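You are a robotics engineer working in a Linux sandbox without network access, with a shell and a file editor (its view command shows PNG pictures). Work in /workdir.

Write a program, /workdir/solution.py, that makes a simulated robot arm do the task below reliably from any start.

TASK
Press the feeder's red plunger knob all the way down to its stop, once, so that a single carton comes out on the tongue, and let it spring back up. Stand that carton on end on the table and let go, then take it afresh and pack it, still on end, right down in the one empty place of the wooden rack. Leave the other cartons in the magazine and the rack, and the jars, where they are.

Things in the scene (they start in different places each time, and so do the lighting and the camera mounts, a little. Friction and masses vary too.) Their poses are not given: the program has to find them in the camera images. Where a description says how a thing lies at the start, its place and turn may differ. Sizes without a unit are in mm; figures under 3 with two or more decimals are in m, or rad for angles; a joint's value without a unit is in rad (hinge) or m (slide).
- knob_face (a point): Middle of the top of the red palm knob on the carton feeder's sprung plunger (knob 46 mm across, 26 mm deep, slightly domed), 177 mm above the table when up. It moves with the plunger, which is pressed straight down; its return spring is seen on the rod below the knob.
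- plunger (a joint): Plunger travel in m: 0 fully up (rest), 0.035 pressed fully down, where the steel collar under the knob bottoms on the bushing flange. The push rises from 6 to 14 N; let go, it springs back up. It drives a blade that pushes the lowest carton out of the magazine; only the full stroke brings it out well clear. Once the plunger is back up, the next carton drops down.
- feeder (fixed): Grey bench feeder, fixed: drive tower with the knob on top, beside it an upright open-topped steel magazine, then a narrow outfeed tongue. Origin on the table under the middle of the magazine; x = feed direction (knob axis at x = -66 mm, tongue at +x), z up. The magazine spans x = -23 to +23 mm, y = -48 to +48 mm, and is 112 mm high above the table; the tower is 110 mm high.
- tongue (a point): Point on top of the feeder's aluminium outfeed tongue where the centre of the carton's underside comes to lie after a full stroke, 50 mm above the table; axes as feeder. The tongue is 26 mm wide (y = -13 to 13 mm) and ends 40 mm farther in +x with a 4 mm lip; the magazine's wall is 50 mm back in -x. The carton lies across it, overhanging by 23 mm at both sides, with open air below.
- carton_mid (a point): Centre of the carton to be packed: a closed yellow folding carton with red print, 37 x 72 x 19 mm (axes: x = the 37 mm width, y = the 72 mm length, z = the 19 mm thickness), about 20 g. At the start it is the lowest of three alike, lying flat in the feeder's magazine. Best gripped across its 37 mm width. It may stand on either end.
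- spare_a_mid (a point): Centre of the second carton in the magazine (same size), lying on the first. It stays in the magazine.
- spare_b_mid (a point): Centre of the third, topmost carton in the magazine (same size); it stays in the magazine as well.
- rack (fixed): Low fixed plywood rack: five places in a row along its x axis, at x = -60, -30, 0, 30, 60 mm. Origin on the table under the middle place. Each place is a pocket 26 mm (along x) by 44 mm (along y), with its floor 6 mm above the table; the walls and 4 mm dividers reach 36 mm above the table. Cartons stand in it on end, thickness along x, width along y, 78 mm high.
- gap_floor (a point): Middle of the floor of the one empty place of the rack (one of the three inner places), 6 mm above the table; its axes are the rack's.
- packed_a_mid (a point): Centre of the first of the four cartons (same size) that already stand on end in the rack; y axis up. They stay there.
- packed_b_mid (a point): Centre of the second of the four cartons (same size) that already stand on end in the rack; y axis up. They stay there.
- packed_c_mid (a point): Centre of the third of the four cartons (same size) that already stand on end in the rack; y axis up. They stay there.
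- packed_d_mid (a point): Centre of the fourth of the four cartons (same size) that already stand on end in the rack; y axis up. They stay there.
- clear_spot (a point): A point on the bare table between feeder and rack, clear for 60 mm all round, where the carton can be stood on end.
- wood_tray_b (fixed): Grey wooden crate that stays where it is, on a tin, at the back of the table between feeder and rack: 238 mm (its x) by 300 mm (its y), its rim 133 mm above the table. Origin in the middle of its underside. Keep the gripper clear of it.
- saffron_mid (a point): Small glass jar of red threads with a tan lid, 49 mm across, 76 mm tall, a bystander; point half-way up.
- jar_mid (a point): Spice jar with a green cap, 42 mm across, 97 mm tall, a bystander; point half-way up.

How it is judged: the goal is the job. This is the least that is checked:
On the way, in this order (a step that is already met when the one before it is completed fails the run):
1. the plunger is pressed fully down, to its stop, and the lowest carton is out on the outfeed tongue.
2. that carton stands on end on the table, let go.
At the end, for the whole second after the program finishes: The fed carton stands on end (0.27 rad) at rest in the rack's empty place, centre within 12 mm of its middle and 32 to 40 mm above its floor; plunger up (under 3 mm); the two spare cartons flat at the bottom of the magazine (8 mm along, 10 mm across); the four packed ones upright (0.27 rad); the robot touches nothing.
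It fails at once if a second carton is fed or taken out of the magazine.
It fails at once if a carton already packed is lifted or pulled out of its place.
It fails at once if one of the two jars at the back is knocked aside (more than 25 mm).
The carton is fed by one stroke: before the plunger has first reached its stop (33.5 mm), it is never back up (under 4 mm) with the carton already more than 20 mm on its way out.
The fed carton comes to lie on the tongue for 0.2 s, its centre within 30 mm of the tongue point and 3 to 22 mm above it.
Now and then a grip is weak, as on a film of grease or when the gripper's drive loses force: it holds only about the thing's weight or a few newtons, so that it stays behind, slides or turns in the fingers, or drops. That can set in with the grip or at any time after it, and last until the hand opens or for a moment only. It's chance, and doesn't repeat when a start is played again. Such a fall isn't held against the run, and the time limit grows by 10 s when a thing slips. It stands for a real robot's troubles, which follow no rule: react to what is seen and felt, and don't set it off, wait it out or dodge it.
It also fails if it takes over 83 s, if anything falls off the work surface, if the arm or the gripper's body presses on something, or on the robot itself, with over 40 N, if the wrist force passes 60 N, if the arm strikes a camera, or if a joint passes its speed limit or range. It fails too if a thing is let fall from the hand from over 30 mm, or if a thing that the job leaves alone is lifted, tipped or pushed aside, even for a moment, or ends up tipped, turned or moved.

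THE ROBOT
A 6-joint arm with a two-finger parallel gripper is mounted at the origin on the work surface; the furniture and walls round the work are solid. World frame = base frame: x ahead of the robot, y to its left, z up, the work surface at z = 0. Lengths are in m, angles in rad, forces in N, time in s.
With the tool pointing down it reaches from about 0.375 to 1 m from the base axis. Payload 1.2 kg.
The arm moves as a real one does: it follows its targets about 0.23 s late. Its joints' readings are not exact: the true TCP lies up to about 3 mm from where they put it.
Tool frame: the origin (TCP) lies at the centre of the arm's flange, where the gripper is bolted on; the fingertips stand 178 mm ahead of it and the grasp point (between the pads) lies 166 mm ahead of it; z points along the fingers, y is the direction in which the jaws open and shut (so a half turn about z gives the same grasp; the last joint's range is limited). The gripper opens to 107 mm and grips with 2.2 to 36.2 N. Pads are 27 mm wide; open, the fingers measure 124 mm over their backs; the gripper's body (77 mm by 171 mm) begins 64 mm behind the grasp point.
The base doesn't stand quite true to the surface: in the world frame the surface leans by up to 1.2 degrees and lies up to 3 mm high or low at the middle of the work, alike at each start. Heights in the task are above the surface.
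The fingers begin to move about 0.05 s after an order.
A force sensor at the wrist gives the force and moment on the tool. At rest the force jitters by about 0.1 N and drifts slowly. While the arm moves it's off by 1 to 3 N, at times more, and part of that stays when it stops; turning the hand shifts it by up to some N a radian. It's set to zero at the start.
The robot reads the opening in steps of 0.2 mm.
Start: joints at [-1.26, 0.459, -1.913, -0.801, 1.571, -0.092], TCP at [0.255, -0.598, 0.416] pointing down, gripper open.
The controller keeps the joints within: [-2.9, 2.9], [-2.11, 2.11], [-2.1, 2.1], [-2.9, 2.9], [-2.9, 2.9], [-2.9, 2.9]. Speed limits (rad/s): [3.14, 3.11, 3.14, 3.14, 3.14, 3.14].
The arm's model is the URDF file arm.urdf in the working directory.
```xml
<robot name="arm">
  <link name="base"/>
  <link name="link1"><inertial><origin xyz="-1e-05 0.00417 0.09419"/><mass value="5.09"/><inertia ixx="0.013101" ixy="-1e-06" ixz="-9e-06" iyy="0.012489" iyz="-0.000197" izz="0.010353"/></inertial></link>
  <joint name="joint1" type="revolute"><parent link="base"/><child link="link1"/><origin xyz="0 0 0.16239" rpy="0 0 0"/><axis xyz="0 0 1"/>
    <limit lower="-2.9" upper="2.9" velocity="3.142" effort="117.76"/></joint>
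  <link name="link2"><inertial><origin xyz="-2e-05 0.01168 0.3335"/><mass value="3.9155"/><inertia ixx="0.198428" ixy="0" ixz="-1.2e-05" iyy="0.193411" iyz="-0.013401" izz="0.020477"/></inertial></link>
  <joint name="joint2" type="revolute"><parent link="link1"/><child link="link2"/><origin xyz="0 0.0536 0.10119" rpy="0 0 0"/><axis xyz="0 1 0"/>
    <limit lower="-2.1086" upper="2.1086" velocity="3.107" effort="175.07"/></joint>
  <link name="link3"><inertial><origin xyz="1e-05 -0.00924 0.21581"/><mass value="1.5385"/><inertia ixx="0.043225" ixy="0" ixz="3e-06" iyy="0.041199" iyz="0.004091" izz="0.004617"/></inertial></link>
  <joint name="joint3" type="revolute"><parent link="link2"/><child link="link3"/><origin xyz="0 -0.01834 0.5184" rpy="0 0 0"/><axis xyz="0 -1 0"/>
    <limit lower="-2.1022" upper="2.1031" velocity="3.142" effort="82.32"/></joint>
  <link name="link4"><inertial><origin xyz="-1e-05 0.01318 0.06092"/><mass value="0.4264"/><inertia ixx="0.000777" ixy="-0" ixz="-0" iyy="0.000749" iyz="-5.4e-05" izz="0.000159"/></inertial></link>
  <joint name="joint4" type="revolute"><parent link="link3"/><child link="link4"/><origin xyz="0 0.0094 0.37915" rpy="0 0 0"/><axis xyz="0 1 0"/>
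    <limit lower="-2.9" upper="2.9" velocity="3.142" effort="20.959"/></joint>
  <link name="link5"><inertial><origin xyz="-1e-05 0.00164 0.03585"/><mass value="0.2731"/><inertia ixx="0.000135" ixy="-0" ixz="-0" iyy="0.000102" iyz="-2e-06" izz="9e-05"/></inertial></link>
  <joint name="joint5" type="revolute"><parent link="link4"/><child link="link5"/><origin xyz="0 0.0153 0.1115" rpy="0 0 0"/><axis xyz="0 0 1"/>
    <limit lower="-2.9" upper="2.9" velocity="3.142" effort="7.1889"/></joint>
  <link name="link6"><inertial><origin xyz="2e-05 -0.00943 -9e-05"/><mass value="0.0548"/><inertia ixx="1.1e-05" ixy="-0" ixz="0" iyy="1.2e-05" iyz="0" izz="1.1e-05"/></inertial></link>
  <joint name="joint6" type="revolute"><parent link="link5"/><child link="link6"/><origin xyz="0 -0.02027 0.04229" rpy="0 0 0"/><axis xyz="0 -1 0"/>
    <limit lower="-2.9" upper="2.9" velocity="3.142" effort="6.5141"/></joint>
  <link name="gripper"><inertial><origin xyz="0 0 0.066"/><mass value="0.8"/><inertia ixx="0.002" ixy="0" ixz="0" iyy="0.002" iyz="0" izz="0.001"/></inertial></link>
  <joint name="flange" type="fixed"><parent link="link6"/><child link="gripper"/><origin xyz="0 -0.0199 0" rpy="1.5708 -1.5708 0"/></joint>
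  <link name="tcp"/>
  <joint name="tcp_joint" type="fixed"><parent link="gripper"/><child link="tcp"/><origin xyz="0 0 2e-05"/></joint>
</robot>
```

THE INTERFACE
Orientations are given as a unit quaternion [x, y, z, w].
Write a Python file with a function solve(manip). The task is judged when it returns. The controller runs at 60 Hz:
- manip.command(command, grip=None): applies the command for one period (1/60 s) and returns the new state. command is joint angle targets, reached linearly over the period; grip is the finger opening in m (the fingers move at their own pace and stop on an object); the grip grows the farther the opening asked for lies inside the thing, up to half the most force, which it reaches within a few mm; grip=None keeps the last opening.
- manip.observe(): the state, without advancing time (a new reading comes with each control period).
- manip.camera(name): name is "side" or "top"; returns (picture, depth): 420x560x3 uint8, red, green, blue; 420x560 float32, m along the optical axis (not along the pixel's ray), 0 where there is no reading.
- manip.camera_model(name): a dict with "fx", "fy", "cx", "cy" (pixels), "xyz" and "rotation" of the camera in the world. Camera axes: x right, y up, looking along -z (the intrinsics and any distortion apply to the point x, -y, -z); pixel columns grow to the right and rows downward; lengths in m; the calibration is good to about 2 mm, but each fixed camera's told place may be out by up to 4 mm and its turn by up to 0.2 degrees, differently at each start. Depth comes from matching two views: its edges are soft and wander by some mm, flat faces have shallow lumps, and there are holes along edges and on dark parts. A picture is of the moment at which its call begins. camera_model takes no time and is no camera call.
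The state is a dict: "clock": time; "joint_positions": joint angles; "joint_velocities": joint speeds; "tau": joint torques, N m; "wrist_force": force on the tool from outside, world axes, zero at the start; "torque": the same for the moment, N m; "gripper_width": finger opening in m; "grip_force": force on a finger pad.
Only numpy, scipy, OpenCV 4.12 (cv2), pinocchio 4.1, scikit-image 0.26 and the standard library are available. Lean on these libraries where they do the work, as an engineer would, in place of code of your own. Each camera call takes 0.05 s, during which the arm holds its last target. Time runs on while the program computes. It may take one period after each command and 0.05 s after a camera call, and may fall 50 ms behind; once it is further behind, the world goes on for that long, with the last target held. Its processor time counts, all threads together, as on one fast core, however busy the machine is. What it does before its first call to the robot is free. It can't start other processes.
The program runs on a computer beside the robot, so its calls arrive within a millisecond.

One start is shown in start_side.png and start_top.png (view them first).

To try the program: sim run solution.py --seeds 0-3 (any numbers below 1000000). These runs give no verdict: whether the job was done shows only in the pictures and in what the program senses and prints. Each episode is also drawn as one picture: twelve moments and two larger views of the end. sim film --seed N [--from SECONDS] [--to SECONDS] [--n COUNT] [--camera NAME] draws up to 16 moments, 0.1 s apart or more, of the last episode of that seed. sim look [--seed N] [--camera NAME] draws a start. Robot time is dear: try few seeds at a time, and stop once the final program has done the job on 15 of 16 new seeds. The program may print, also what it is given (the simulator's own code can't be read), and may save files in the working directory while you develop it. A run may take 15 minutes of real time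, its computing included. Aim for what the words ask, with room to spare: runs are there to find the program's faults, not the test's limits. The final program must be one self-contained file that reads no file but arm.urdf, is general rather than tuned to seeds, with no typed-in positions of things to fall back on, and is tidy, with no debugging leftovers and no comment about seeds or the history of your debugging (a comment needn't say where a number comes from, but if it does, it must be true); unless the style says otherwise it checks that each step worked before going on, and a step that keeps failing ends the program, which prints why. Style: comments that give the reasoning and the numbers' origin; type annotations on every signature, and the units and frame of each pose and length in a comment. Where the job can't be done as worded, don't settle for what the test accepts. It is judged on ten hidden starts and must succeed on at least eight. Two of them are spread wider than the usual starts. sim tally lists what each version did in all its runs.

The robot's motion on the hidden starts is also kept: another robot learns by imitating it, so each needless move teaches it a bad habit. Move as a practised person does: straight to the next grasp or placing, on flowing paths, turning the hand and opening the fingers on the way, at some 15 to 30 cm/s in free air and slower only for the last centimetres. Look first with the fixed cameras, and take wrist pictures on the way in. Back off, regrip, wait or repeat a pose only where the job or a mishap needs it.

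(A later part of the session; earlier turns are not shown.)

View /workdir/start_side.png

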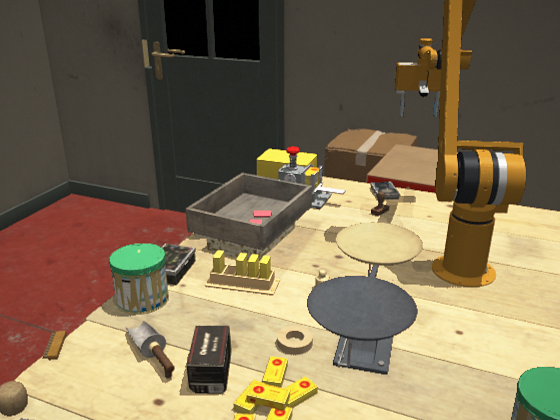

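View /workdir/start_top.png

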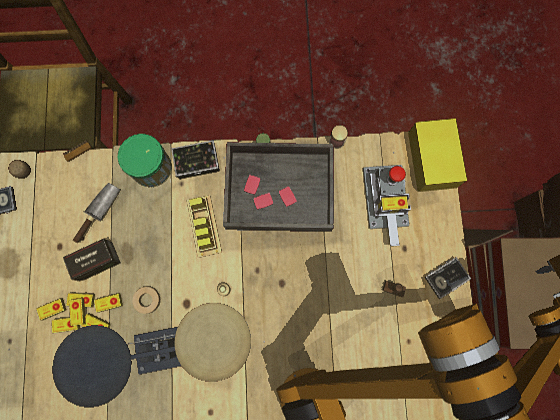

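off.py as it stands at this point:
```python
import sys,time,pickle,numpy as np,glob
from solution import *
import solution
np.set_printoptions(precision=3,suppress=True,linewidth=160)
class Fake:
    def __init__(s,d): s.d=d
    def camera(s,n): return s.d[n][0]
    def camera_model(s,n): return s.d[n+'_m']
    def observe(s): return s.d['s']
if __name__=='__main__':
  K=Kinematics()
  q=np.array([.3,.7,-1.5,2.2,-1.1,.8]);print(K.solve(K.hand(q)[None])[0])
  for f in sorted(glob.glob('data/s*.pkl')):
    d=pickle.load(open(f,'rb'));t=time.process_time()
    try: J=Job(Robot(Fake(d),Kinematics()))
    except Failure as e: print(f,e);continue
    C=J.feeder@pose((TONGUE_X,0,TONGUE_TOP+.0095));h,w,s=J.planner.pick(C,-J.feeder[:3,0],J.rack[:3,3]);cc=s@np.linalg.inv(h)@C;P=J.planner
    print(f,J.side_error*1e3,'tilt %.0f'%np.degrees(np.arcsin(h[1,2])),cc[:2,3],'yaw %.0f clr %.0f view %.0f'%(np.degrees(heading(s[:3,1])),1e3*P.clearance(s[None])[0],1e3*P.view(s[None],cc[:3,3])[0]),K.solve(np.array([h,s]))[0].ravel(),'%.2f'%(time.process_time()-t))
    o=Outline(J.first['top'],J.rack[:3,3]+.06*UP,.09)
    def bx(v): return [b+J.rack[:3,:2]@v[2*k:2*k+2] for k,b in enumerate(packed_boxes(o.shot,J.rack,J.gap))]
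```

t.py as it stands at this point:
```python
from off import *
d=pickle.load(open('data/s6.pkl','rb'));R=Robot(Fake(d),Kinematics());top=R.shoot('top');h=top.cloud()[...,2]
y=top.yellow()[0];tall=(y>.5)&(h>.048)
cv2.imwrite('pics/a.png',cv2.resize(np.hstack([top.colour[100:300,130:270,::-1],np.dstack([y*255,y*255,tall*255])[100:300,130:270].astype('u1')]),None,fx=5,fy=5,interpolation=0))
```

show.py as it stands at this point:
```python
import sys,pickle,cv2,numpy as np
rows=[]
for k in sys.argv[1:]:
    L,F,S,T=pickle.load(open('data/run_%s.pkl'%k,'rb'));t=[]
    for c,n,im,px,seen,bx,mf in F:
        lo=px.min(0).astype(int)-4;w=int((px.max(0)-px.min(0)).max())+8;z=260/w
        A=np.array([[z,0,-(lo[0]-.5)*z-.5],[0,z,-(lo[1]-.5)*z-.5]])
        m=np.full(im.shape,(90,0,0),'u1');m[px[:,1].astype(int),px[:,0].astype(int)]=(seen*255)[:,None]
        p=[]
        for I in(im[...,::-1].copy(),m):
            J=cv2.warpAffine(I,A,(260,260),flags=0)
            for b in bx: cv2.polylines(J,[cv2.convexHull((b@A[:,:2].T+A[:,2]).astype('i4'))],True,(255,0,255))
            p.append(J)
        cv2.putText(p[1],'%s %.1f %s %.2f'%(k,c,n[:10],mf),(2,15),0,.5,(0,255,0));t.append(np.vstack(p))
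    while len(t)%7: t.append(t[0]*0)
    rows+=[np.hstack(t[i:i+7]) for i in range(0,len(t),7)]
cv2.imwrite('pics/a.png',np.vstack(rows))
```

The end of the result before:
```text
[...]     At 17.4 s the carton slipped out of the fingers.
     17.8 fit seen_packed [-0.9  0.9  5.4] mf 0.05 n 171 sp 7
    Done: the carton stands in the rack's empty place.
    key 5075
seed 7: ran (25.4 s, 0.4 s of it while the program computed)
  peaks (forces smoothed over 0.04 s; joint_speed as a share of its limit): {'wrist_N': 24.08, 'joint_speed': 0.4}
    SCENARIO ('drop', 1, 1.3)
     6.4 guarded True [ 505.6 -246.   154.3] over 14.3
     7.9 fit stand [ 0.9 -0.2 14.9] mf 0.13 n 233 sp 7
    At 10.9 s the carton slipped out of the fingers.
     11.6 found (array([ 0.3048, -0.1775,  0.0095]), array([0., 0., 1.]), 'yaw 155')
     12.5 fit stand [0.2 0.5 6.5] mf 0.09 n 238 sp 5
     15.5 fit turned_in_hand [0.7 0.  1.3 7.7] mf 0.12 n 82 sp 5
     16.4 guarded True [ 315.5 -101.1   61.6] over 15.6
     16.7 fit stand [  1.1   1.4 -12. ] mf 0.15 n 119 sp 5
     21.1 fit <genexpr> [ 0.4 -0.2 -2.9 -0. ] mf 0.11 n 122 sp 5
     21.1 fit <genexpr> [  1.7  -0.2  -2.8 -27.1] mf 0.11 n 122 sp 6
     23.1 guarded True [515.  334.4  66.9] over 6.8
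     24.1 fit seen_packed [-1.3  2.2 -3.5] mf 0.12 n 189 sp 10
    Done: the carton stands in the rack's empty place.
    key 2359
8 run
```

```bash
cd /workdir; cat > t.py <<'E'
from off import *
def info(key,t0,t1,st=3):
    L,F,S,T=pickle.load(open('data/run_%s.pkl'%key,'rb'));K=Kinematics();K.table=T
    for l in [l for l in L if t0<l[2]['clock']<t1][::st]:
        s=l[2];H=K.hand(s['joint_positions']);print('%.2f'%s['clock'],H[:3,3],H[:3,2],H[:3,1],s['wrist_force'].round(1),s['torque'].round(2),s['joint_positions'].round(2),round(s['gripper_width'],3))
info('8354',12.5,13.5,4);print();info('5360',20.3,21.0);print();info('6415',17.6,17.8,1)
ims=[]
for key in('0575','5360','6415','5075'):
    L,F,S,T=pickle.load(open('data/run_%s.pkl'%key,'rb'));K=Kinematics();r=[]
    for n,st,im,m in [S[4],S[5],[x for x in S if x[0]=='side'][2],[x for x in S if x[0]=='side'][-1]]:
        sh=Shot(im[0],im[1],np.array([m[k] for k in('fx','fy','cx','cy')]),pose(m['xyz'],Rotation.from_quat(m['rotation']).as_matrix()*(1,-1,-1)));H=K.hand(st['joint_positions'])
        c=sh.project(place(H,np.array([[0,0,-.04]]))[0]);z=450/64;A=np.array([[z,0,225-c[0]*z],[0,z,225-c[1]*z]]);J=cv2.warpAffine(im[0][...,::-1].copy(),A,(450,450),flags=2)
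        for b in BODY_BOXES+finger_boxes(st['gripper_width']): cv2.polylines(J,[cv2.convexHull((sh.project(place(H,b))@A[:,:2].T+A[:,2]).astype('i4'))],True,(255,0,255))
        r.append(J)
    ims.append(np.hstack(r))
cv2.imwrite('pics/a.png',np.vstack(ims))
E
python t.py; sim film --seed 0 --from 12.2 --to 13.4 --n 6 --camera side;
```

View /workdir/pics/a.png

```text
12.51 [ 0.377 -0.24   0.172] [ 0.022  0.16  -0.987] [ 0.971 -0.239 -0.017] [-5.6 -8.2 -0.9] [-0.41  0.16  0.13] [-0.75  0.75 -1.64  2.41 -1.69  1.06] 0.061
12.57 [ 0.382 -0.232  0.159] [ 0.022  0.199 -0.98 ] [ 0.98  -0.198 -0.018] [-4.8 -8.5 -0.6] [-0.43  0.15  0.14] [-0.74  0.79 -1.64  2.41 -1.72  1.02] 0.061
12.64 [ 0.387 -0.223  0.146] [ 0.021  0.234 -0.972] [ 0.987 -0.162 -0.017] [-5.3 -9.3 -0.4] [-0.45  0.13  0.12] [-0.74  0.82 -1.64  2.41 -1.75  0.99] 0.061
12.71 [ 0.389 -0.215  0.131] [ 0.021  0.263 -0.965] [ 0.991 -0.13  -0.014] [ -5.  -10.8  -0.6] [-0.48  0.14  0.13] [-0.73  0.84 -1.64  2.39 -1.77  0.96] 0.061
12.78 [ 0.39  -0.206  0.116] [ 0.019  0.287 -0.958] [ 0.995 -0.103 -0.011] [-4.7 -9.5 -1.8] [-0.48  0.13  0.14] [-0.72  0.87 -1.65  2.37 -1.79  0.94] 0.061
12.84 [ 0.391 -0.197  0.101] [ 0.018  0.306 -0.952] [ 0.997 -0.083 -0.008] [-5.4 -9.5 -1.1] [-0.48  0.14  0.16] [-0.71  0.9  -1.66  2.35 -1.8   0.92] 0.061
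12.91 [ 0.39  -0.189  0.087] [ 0.016  0.32  -0.947] [ 0.998 -0.067 -0.006] [-4.5 -9.7 -2.4] [-0.5   0.14  0.16] [-0.7   0.92 -1.67  2.33 -1.82  0.91] 0.061
13.07 [ 0.389 -0.177  0.065] [ 0.012  0.337 -0.941] [ 0.999 -0.049 -0.005] [ -2.1 -22.9  18.1] [-2.06 -1.12 -0.47] [-0.69  0.96 -1.68  2.29 -1.83  0.9 ] 0.061
13.14 [ 0.389 -0.177  0.065] [ 0.011  0.339 -0.941] [ 0.999 -0.048 -0.006] [ -6.9 -26.3  31.3] [-1.94 -0.55 -0.28] [-0.69  0.96 -1.68  2.29 -1.83  0.9 ] 0.061

20.32 [0.485 0.274 0.054] [ 0.292 -0.405 -0.866] [-0.813 -0.582 -0.002] [-0.1  0.5  1. ] [ 0.26  0.2  -0.01] [ 0.59  1.07 -1.34  2.3  -1.05 -1.61] 0.043
20.37 [0.486 0.273 0.05 ] [ 0.291 -0.406 -0.866] [-0.813 -0.582 -0.001] [-0.5  0.6  0.3] [ 0.27  0.2  -0.  ] [ 0.59  1.07 -1.34  2.29 -1.05 -1.61] 0.043
20.42 [0.487 0.271 0.047] [ 0.29  -0.407 -0.866] [-0.814 -0.581 -0.   ] [-0.4  0.5  0.7] [ 0.28  0.19 -0.01] [ 0.58  1.08 -1.34  2.28 -1.05 -1.61] 0.043
20.47 [0.488 0.269 0.043] [ 0.29  -0.407 -0.866] [-0.814 -0.58   0.   ] [-0.3  1.   0.8] [ 0.27  0.19 -0.02] [ 0.58  1.08 -1.34  2.28 -1.05 -1.62] 0.043
20.52 [0.49  0.268 0.04 ] [ 0.289 -0.408 -0.866] [-0.815 -0.58   0.001] [-0.5  0.6  0.7] [ 0.25  0.16 -0.02] [ 0.58  1.08 -1.34  2.27 -1.05 -1.62] 0.043
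20.57 [0.491 0.265 0.038] [ 0.288 -0.412 -0.865] [-0.815 -0.579  0.004] [ 1.3 -3.5 14.3] [-0.3  -0.17 -0.06] [ 0.57  1.09 -1.34  2.27 -1.05 -1.62] 0.043
20.62 [0.492 0.264 0.036] [ 0.288 -0.41  -0.865] [-0.816 -0.578  0.003] [ 0.2 -0.2  1.8] [ 0.15  0.17 -0.04] [ 0.57  1.09 -1.34  2.27 -1.05 -1.62] 0.042
20.67 [0.492 0.264 0.035] [ 0.289 -0.412 -0.864] [-0.816 -0.578  0.002] [ 1.9 -4.3  5.9] [-0.29 -0.09 -0.07] [ 0.57  1.09 -1.34  2.27 -1.05 -1.62] 0.036
20.72 [0.492 0.264 0.035] [ 0.288 -0.411 -0.865] [-0.816 -0.578  0.002] [ 1.2 -2.   3.4] [-0.05  0.03 -0.04] [ 0.57  1.09 -1.34  2.27 -1.05 -1.62] 0.027
20.77 [0.492 0.265 0.036] [ 0.288 -0.41  -0.865] [-0.816 -0.578  0.002] [ 0.5 -0.7  2.2] [ 0.11  0.11 -0.04] [ 0.57  1.09 -1.34  2.27 -1.05 -1.62] 0.018
20.82 [0.491 0.265 0.036] [ 0.289 -0.409 -0.866] [-0.816 -0.578  0.001] [-0.1  0.2  1.1] [ 0.23  0.16 -0.01] [ 0.57  1.09 -1.34  2.27 -1.05 -1.62] 0.018
20.87 [0.491 0.266 0.037] [ 0.289 -0.409 -0.866] [-0.815 -0.579  0.001] [-0.2 -0.   0.4] [ 0.28  0.19 -0.02] [ 0.57  1.09 -1.34  2.27 -1.05 -1.62] 0.018
20.92 [0.49  0.267 0.038] [ 0.289 -0.408 -0.866] [-0.815 -0.579  0.001] [-0.1  0.6  0.5] [ 0.29  0.2  -0.01] [ 0.57  1.09 -1.34  2.27 -1.05 -1.62] 0.018
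20.97 [0.49  0.267 0.038] [ 0.289 -0.408 -0.866] [-0.815 -0.58   0.001] [0.1 0.4 0.4] [ 0.3   0.19 -0.02] [ 0.58  1.09 -1.34  2.27 -1.05 -1.62] 0.018

17.62 [0.51  0.397 0.103] [-0.001 -0.    -1.   ] [ 0.03  1.   -0.  ] [ 2.7 -2.5 -0.3] [-0.13 -0.17  0.06] [ 0.57  1.12 -0.95  2.65 -1.57  0.6 ] 0.036
17.63 [0.51  0.397 0.103] [-0.001 -0.    -1.   ] [ 0.03  1.   -0.  ] [ 2.8 -2.6 -0.3] [-0.14 -0.19  0.05] [ 0.57  1.13 -0.95  2.65 -1.57  0.6 ] 0.036
17.65 [0.51  0.397 0.102] [-0. -0. -1.] [ 0.03  1.   -0.  ] [ 2.5 -2.6 -0.5] [-0.14 -0.19  0.06] [ 0.57  1.13 -0.95  2.65 -1.57  0.6 ] 0.036
17.67 [0.51  0.397 0.102] [-0. -0. -1.] [ 0.03  1.   -0.  ] [ 2.8 -2.6 -0.4] [-0.14 -0.17  0.05] [ 0.57  1.13 -0.95  2.65 -1.57  0.6 ] 0.036
17.68 [0.51  0.397 0.101] [-0. -0. -1.] [ 0.03  1.   -0.  ] [ 2.7 -2.6 -0.6] [-0.14 -0.18  0.05] [ 0.57  1.13 -0.95  2.65 -1.57  0.6 ] 0.036
17.70 [0.51  0.397 0.101] [-0. -0. -1.] [ 0.03  1.   -0.  ] [ 3.2 -1.1  8.3] [ 0.1  -0.26  0.05] [ 0.57  1.13 -0.95  2.65 -1.57  0.6 ] 0.036
17.72 [0.51  0.397 0.101] [-0.001 -0.    -1.   ] [ 0.03  1.   -0.  ] [ 3.8 -0.4 11.4] [ 0.19 -0.33  0.05] [ 0.57  1.13 -0.95  2.65 -1.57  0.6 ] 0.036
17.73 [0.51  0.397 0.101] [-0.001 -0.    -1.   ] [ 0.03  1.   -0.  ] [ 3.8 -0.3 12.1] [ 0.19 -0.35  0.06] [ 0.57  1.13 -0.95  2.65 -1.57  0.6 ] 0.036
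17.75 [0.51  0.397 0.101] [-0.001 -0.    -1.   ] [ 0.03  1.   -0.  ] [ 4.  -0.7 11.1] [ 0.11 -0.33  0.05] [ 0.57  1.13 -0.95  2.65 -1.57  0.6 ] 0.036
17.77 [0.51  0.397 0.101] [-0.001 -0.    -1.   ] [ 0.03  1.   -0.  ] [ 3.8 -0.7 11.3] [ 0.1  -0.33  0.05] [ 0.57  1.13 -0.95  2.65 -1.57  0.6 ] 0.036
17.78 [0.51  0.397 0.101] [-0.001 -0.    -1.   ] [ 0.03  1.   -0.  ] [ 3.7 -0.7 11.3] [ 0.12 -0.33  0.04] [ 0.57  1.13 -0.95  2.65 -1.57  0.6 ] 0.036
picture: /workdir/pics/part_1_0.png
```

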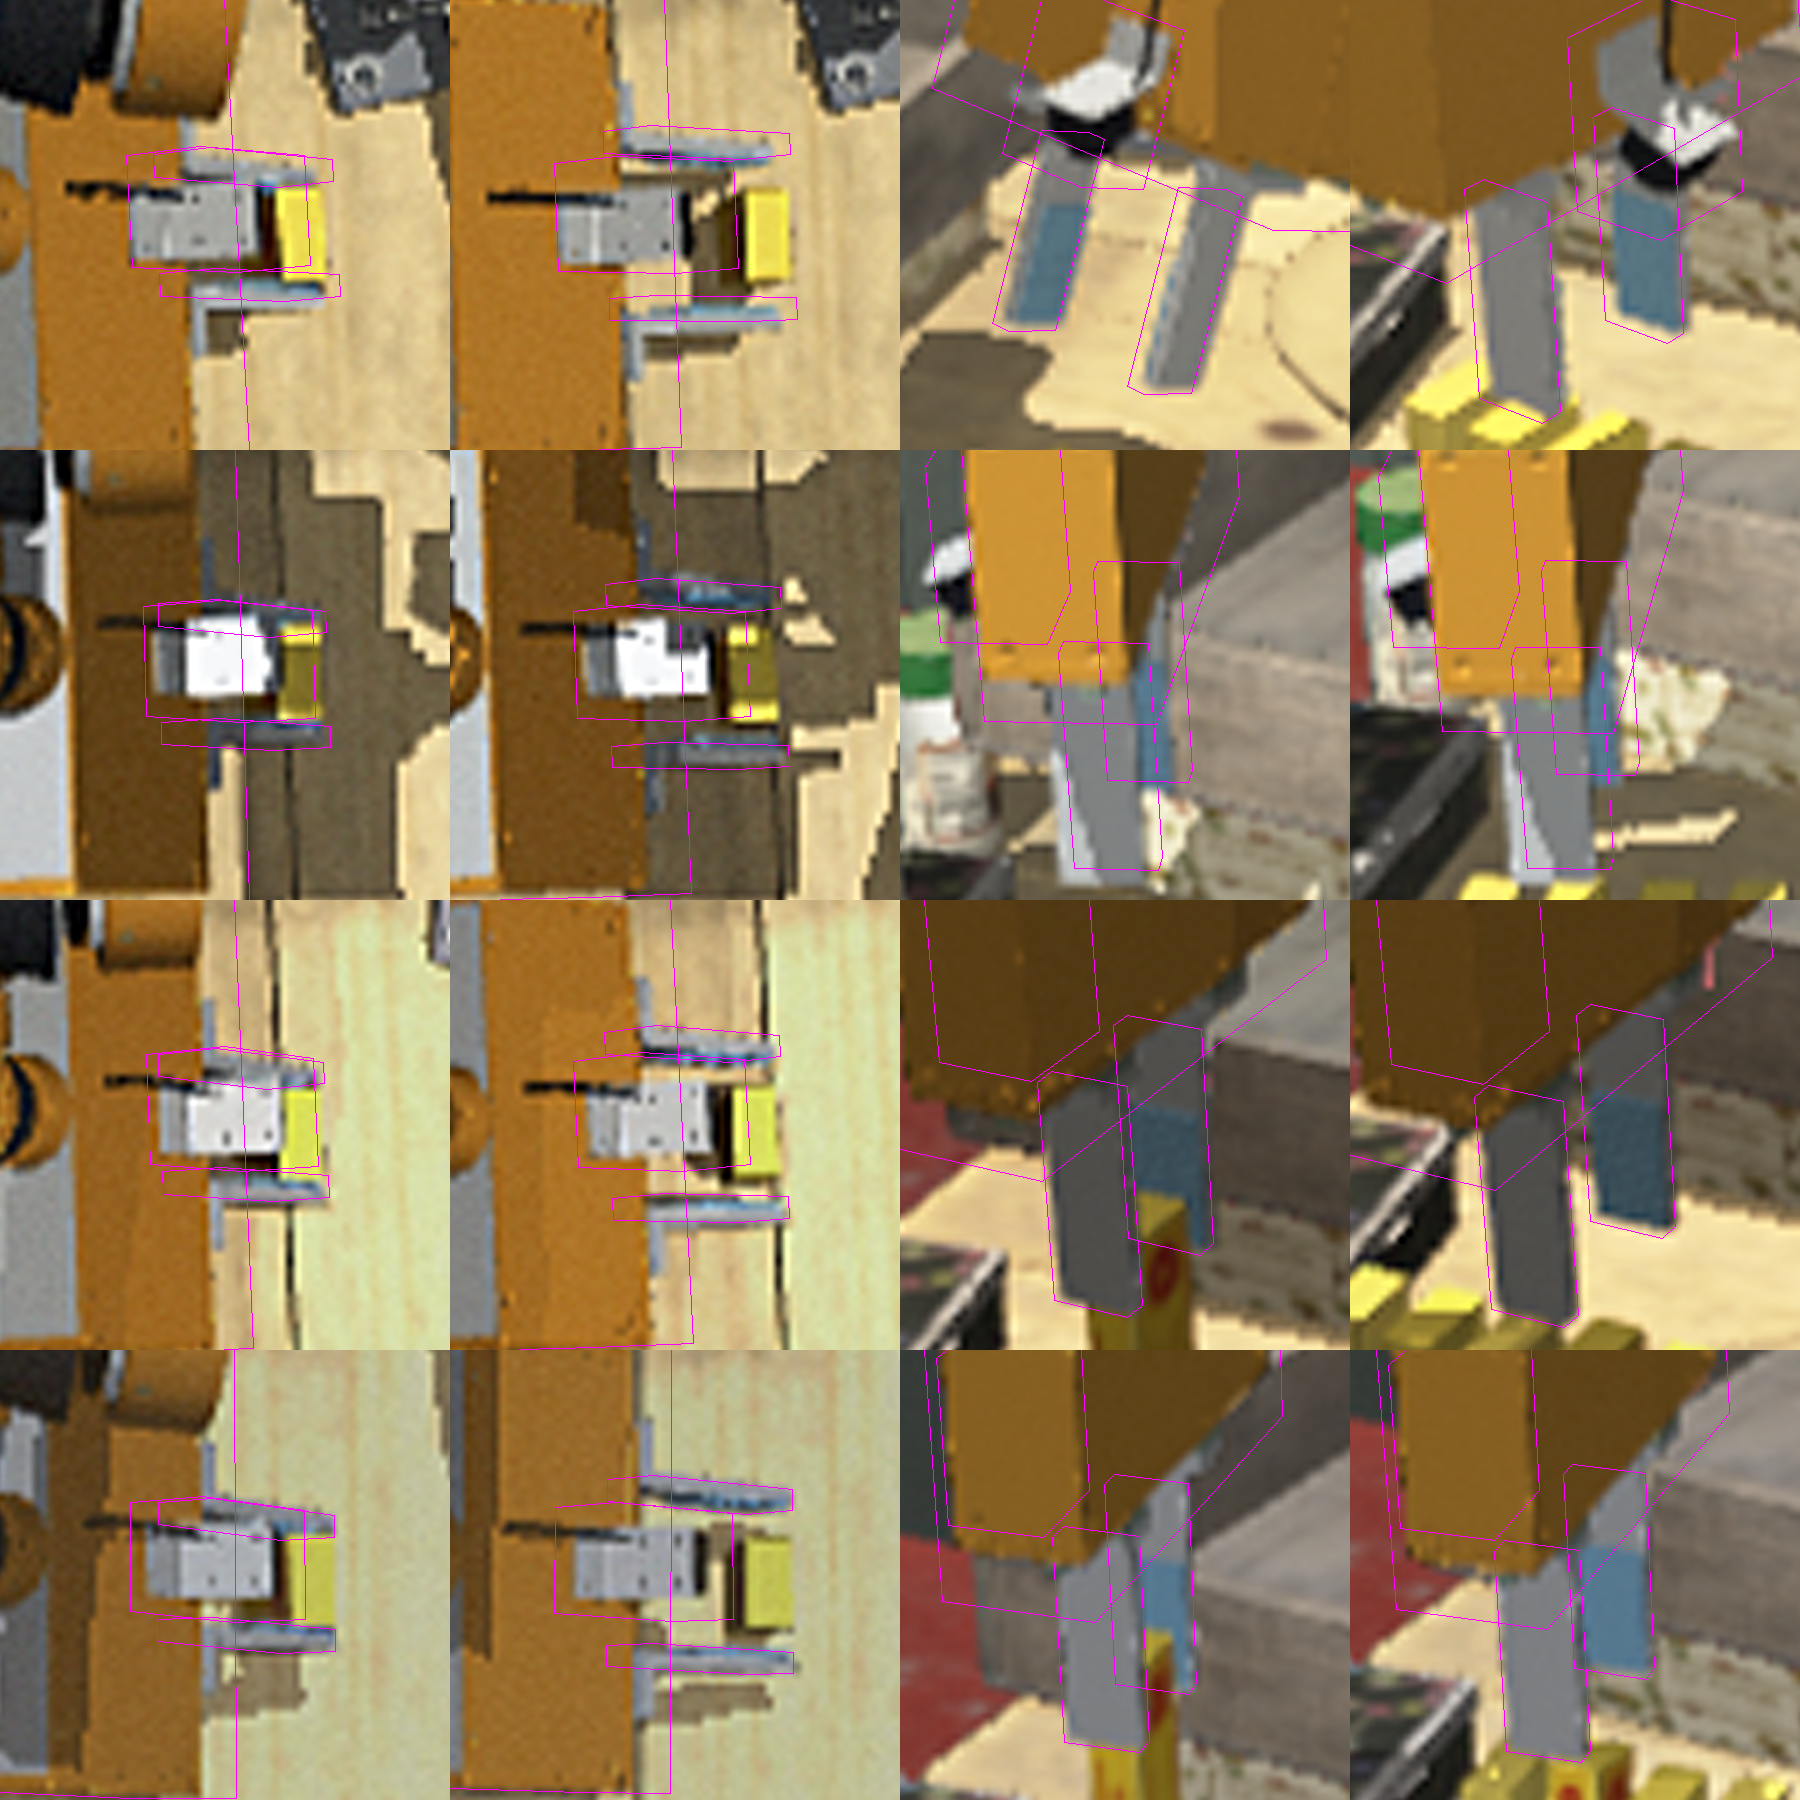

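```bash
cd /workdir; python show.py 0575 8354; sim film --seed 0 --from 10.2 --to 13.4 --n 8 --camera top
```

View /workdir/pics/a.png

View /workdir/pics/part_1_0.png

```text
picture: /workdir/pics/part_2_0.png
Traceback (most recent call last):
  File "/workdir/show.py", line 6, in <module>
    lo=px.min(0).astype(int)-4;w=int((px.max(0)-px.min(0)).max())+8;z=260/w
       ~~~~~~^^^
ValueError: zero-size array to reduction operation minimum which has no identity
```

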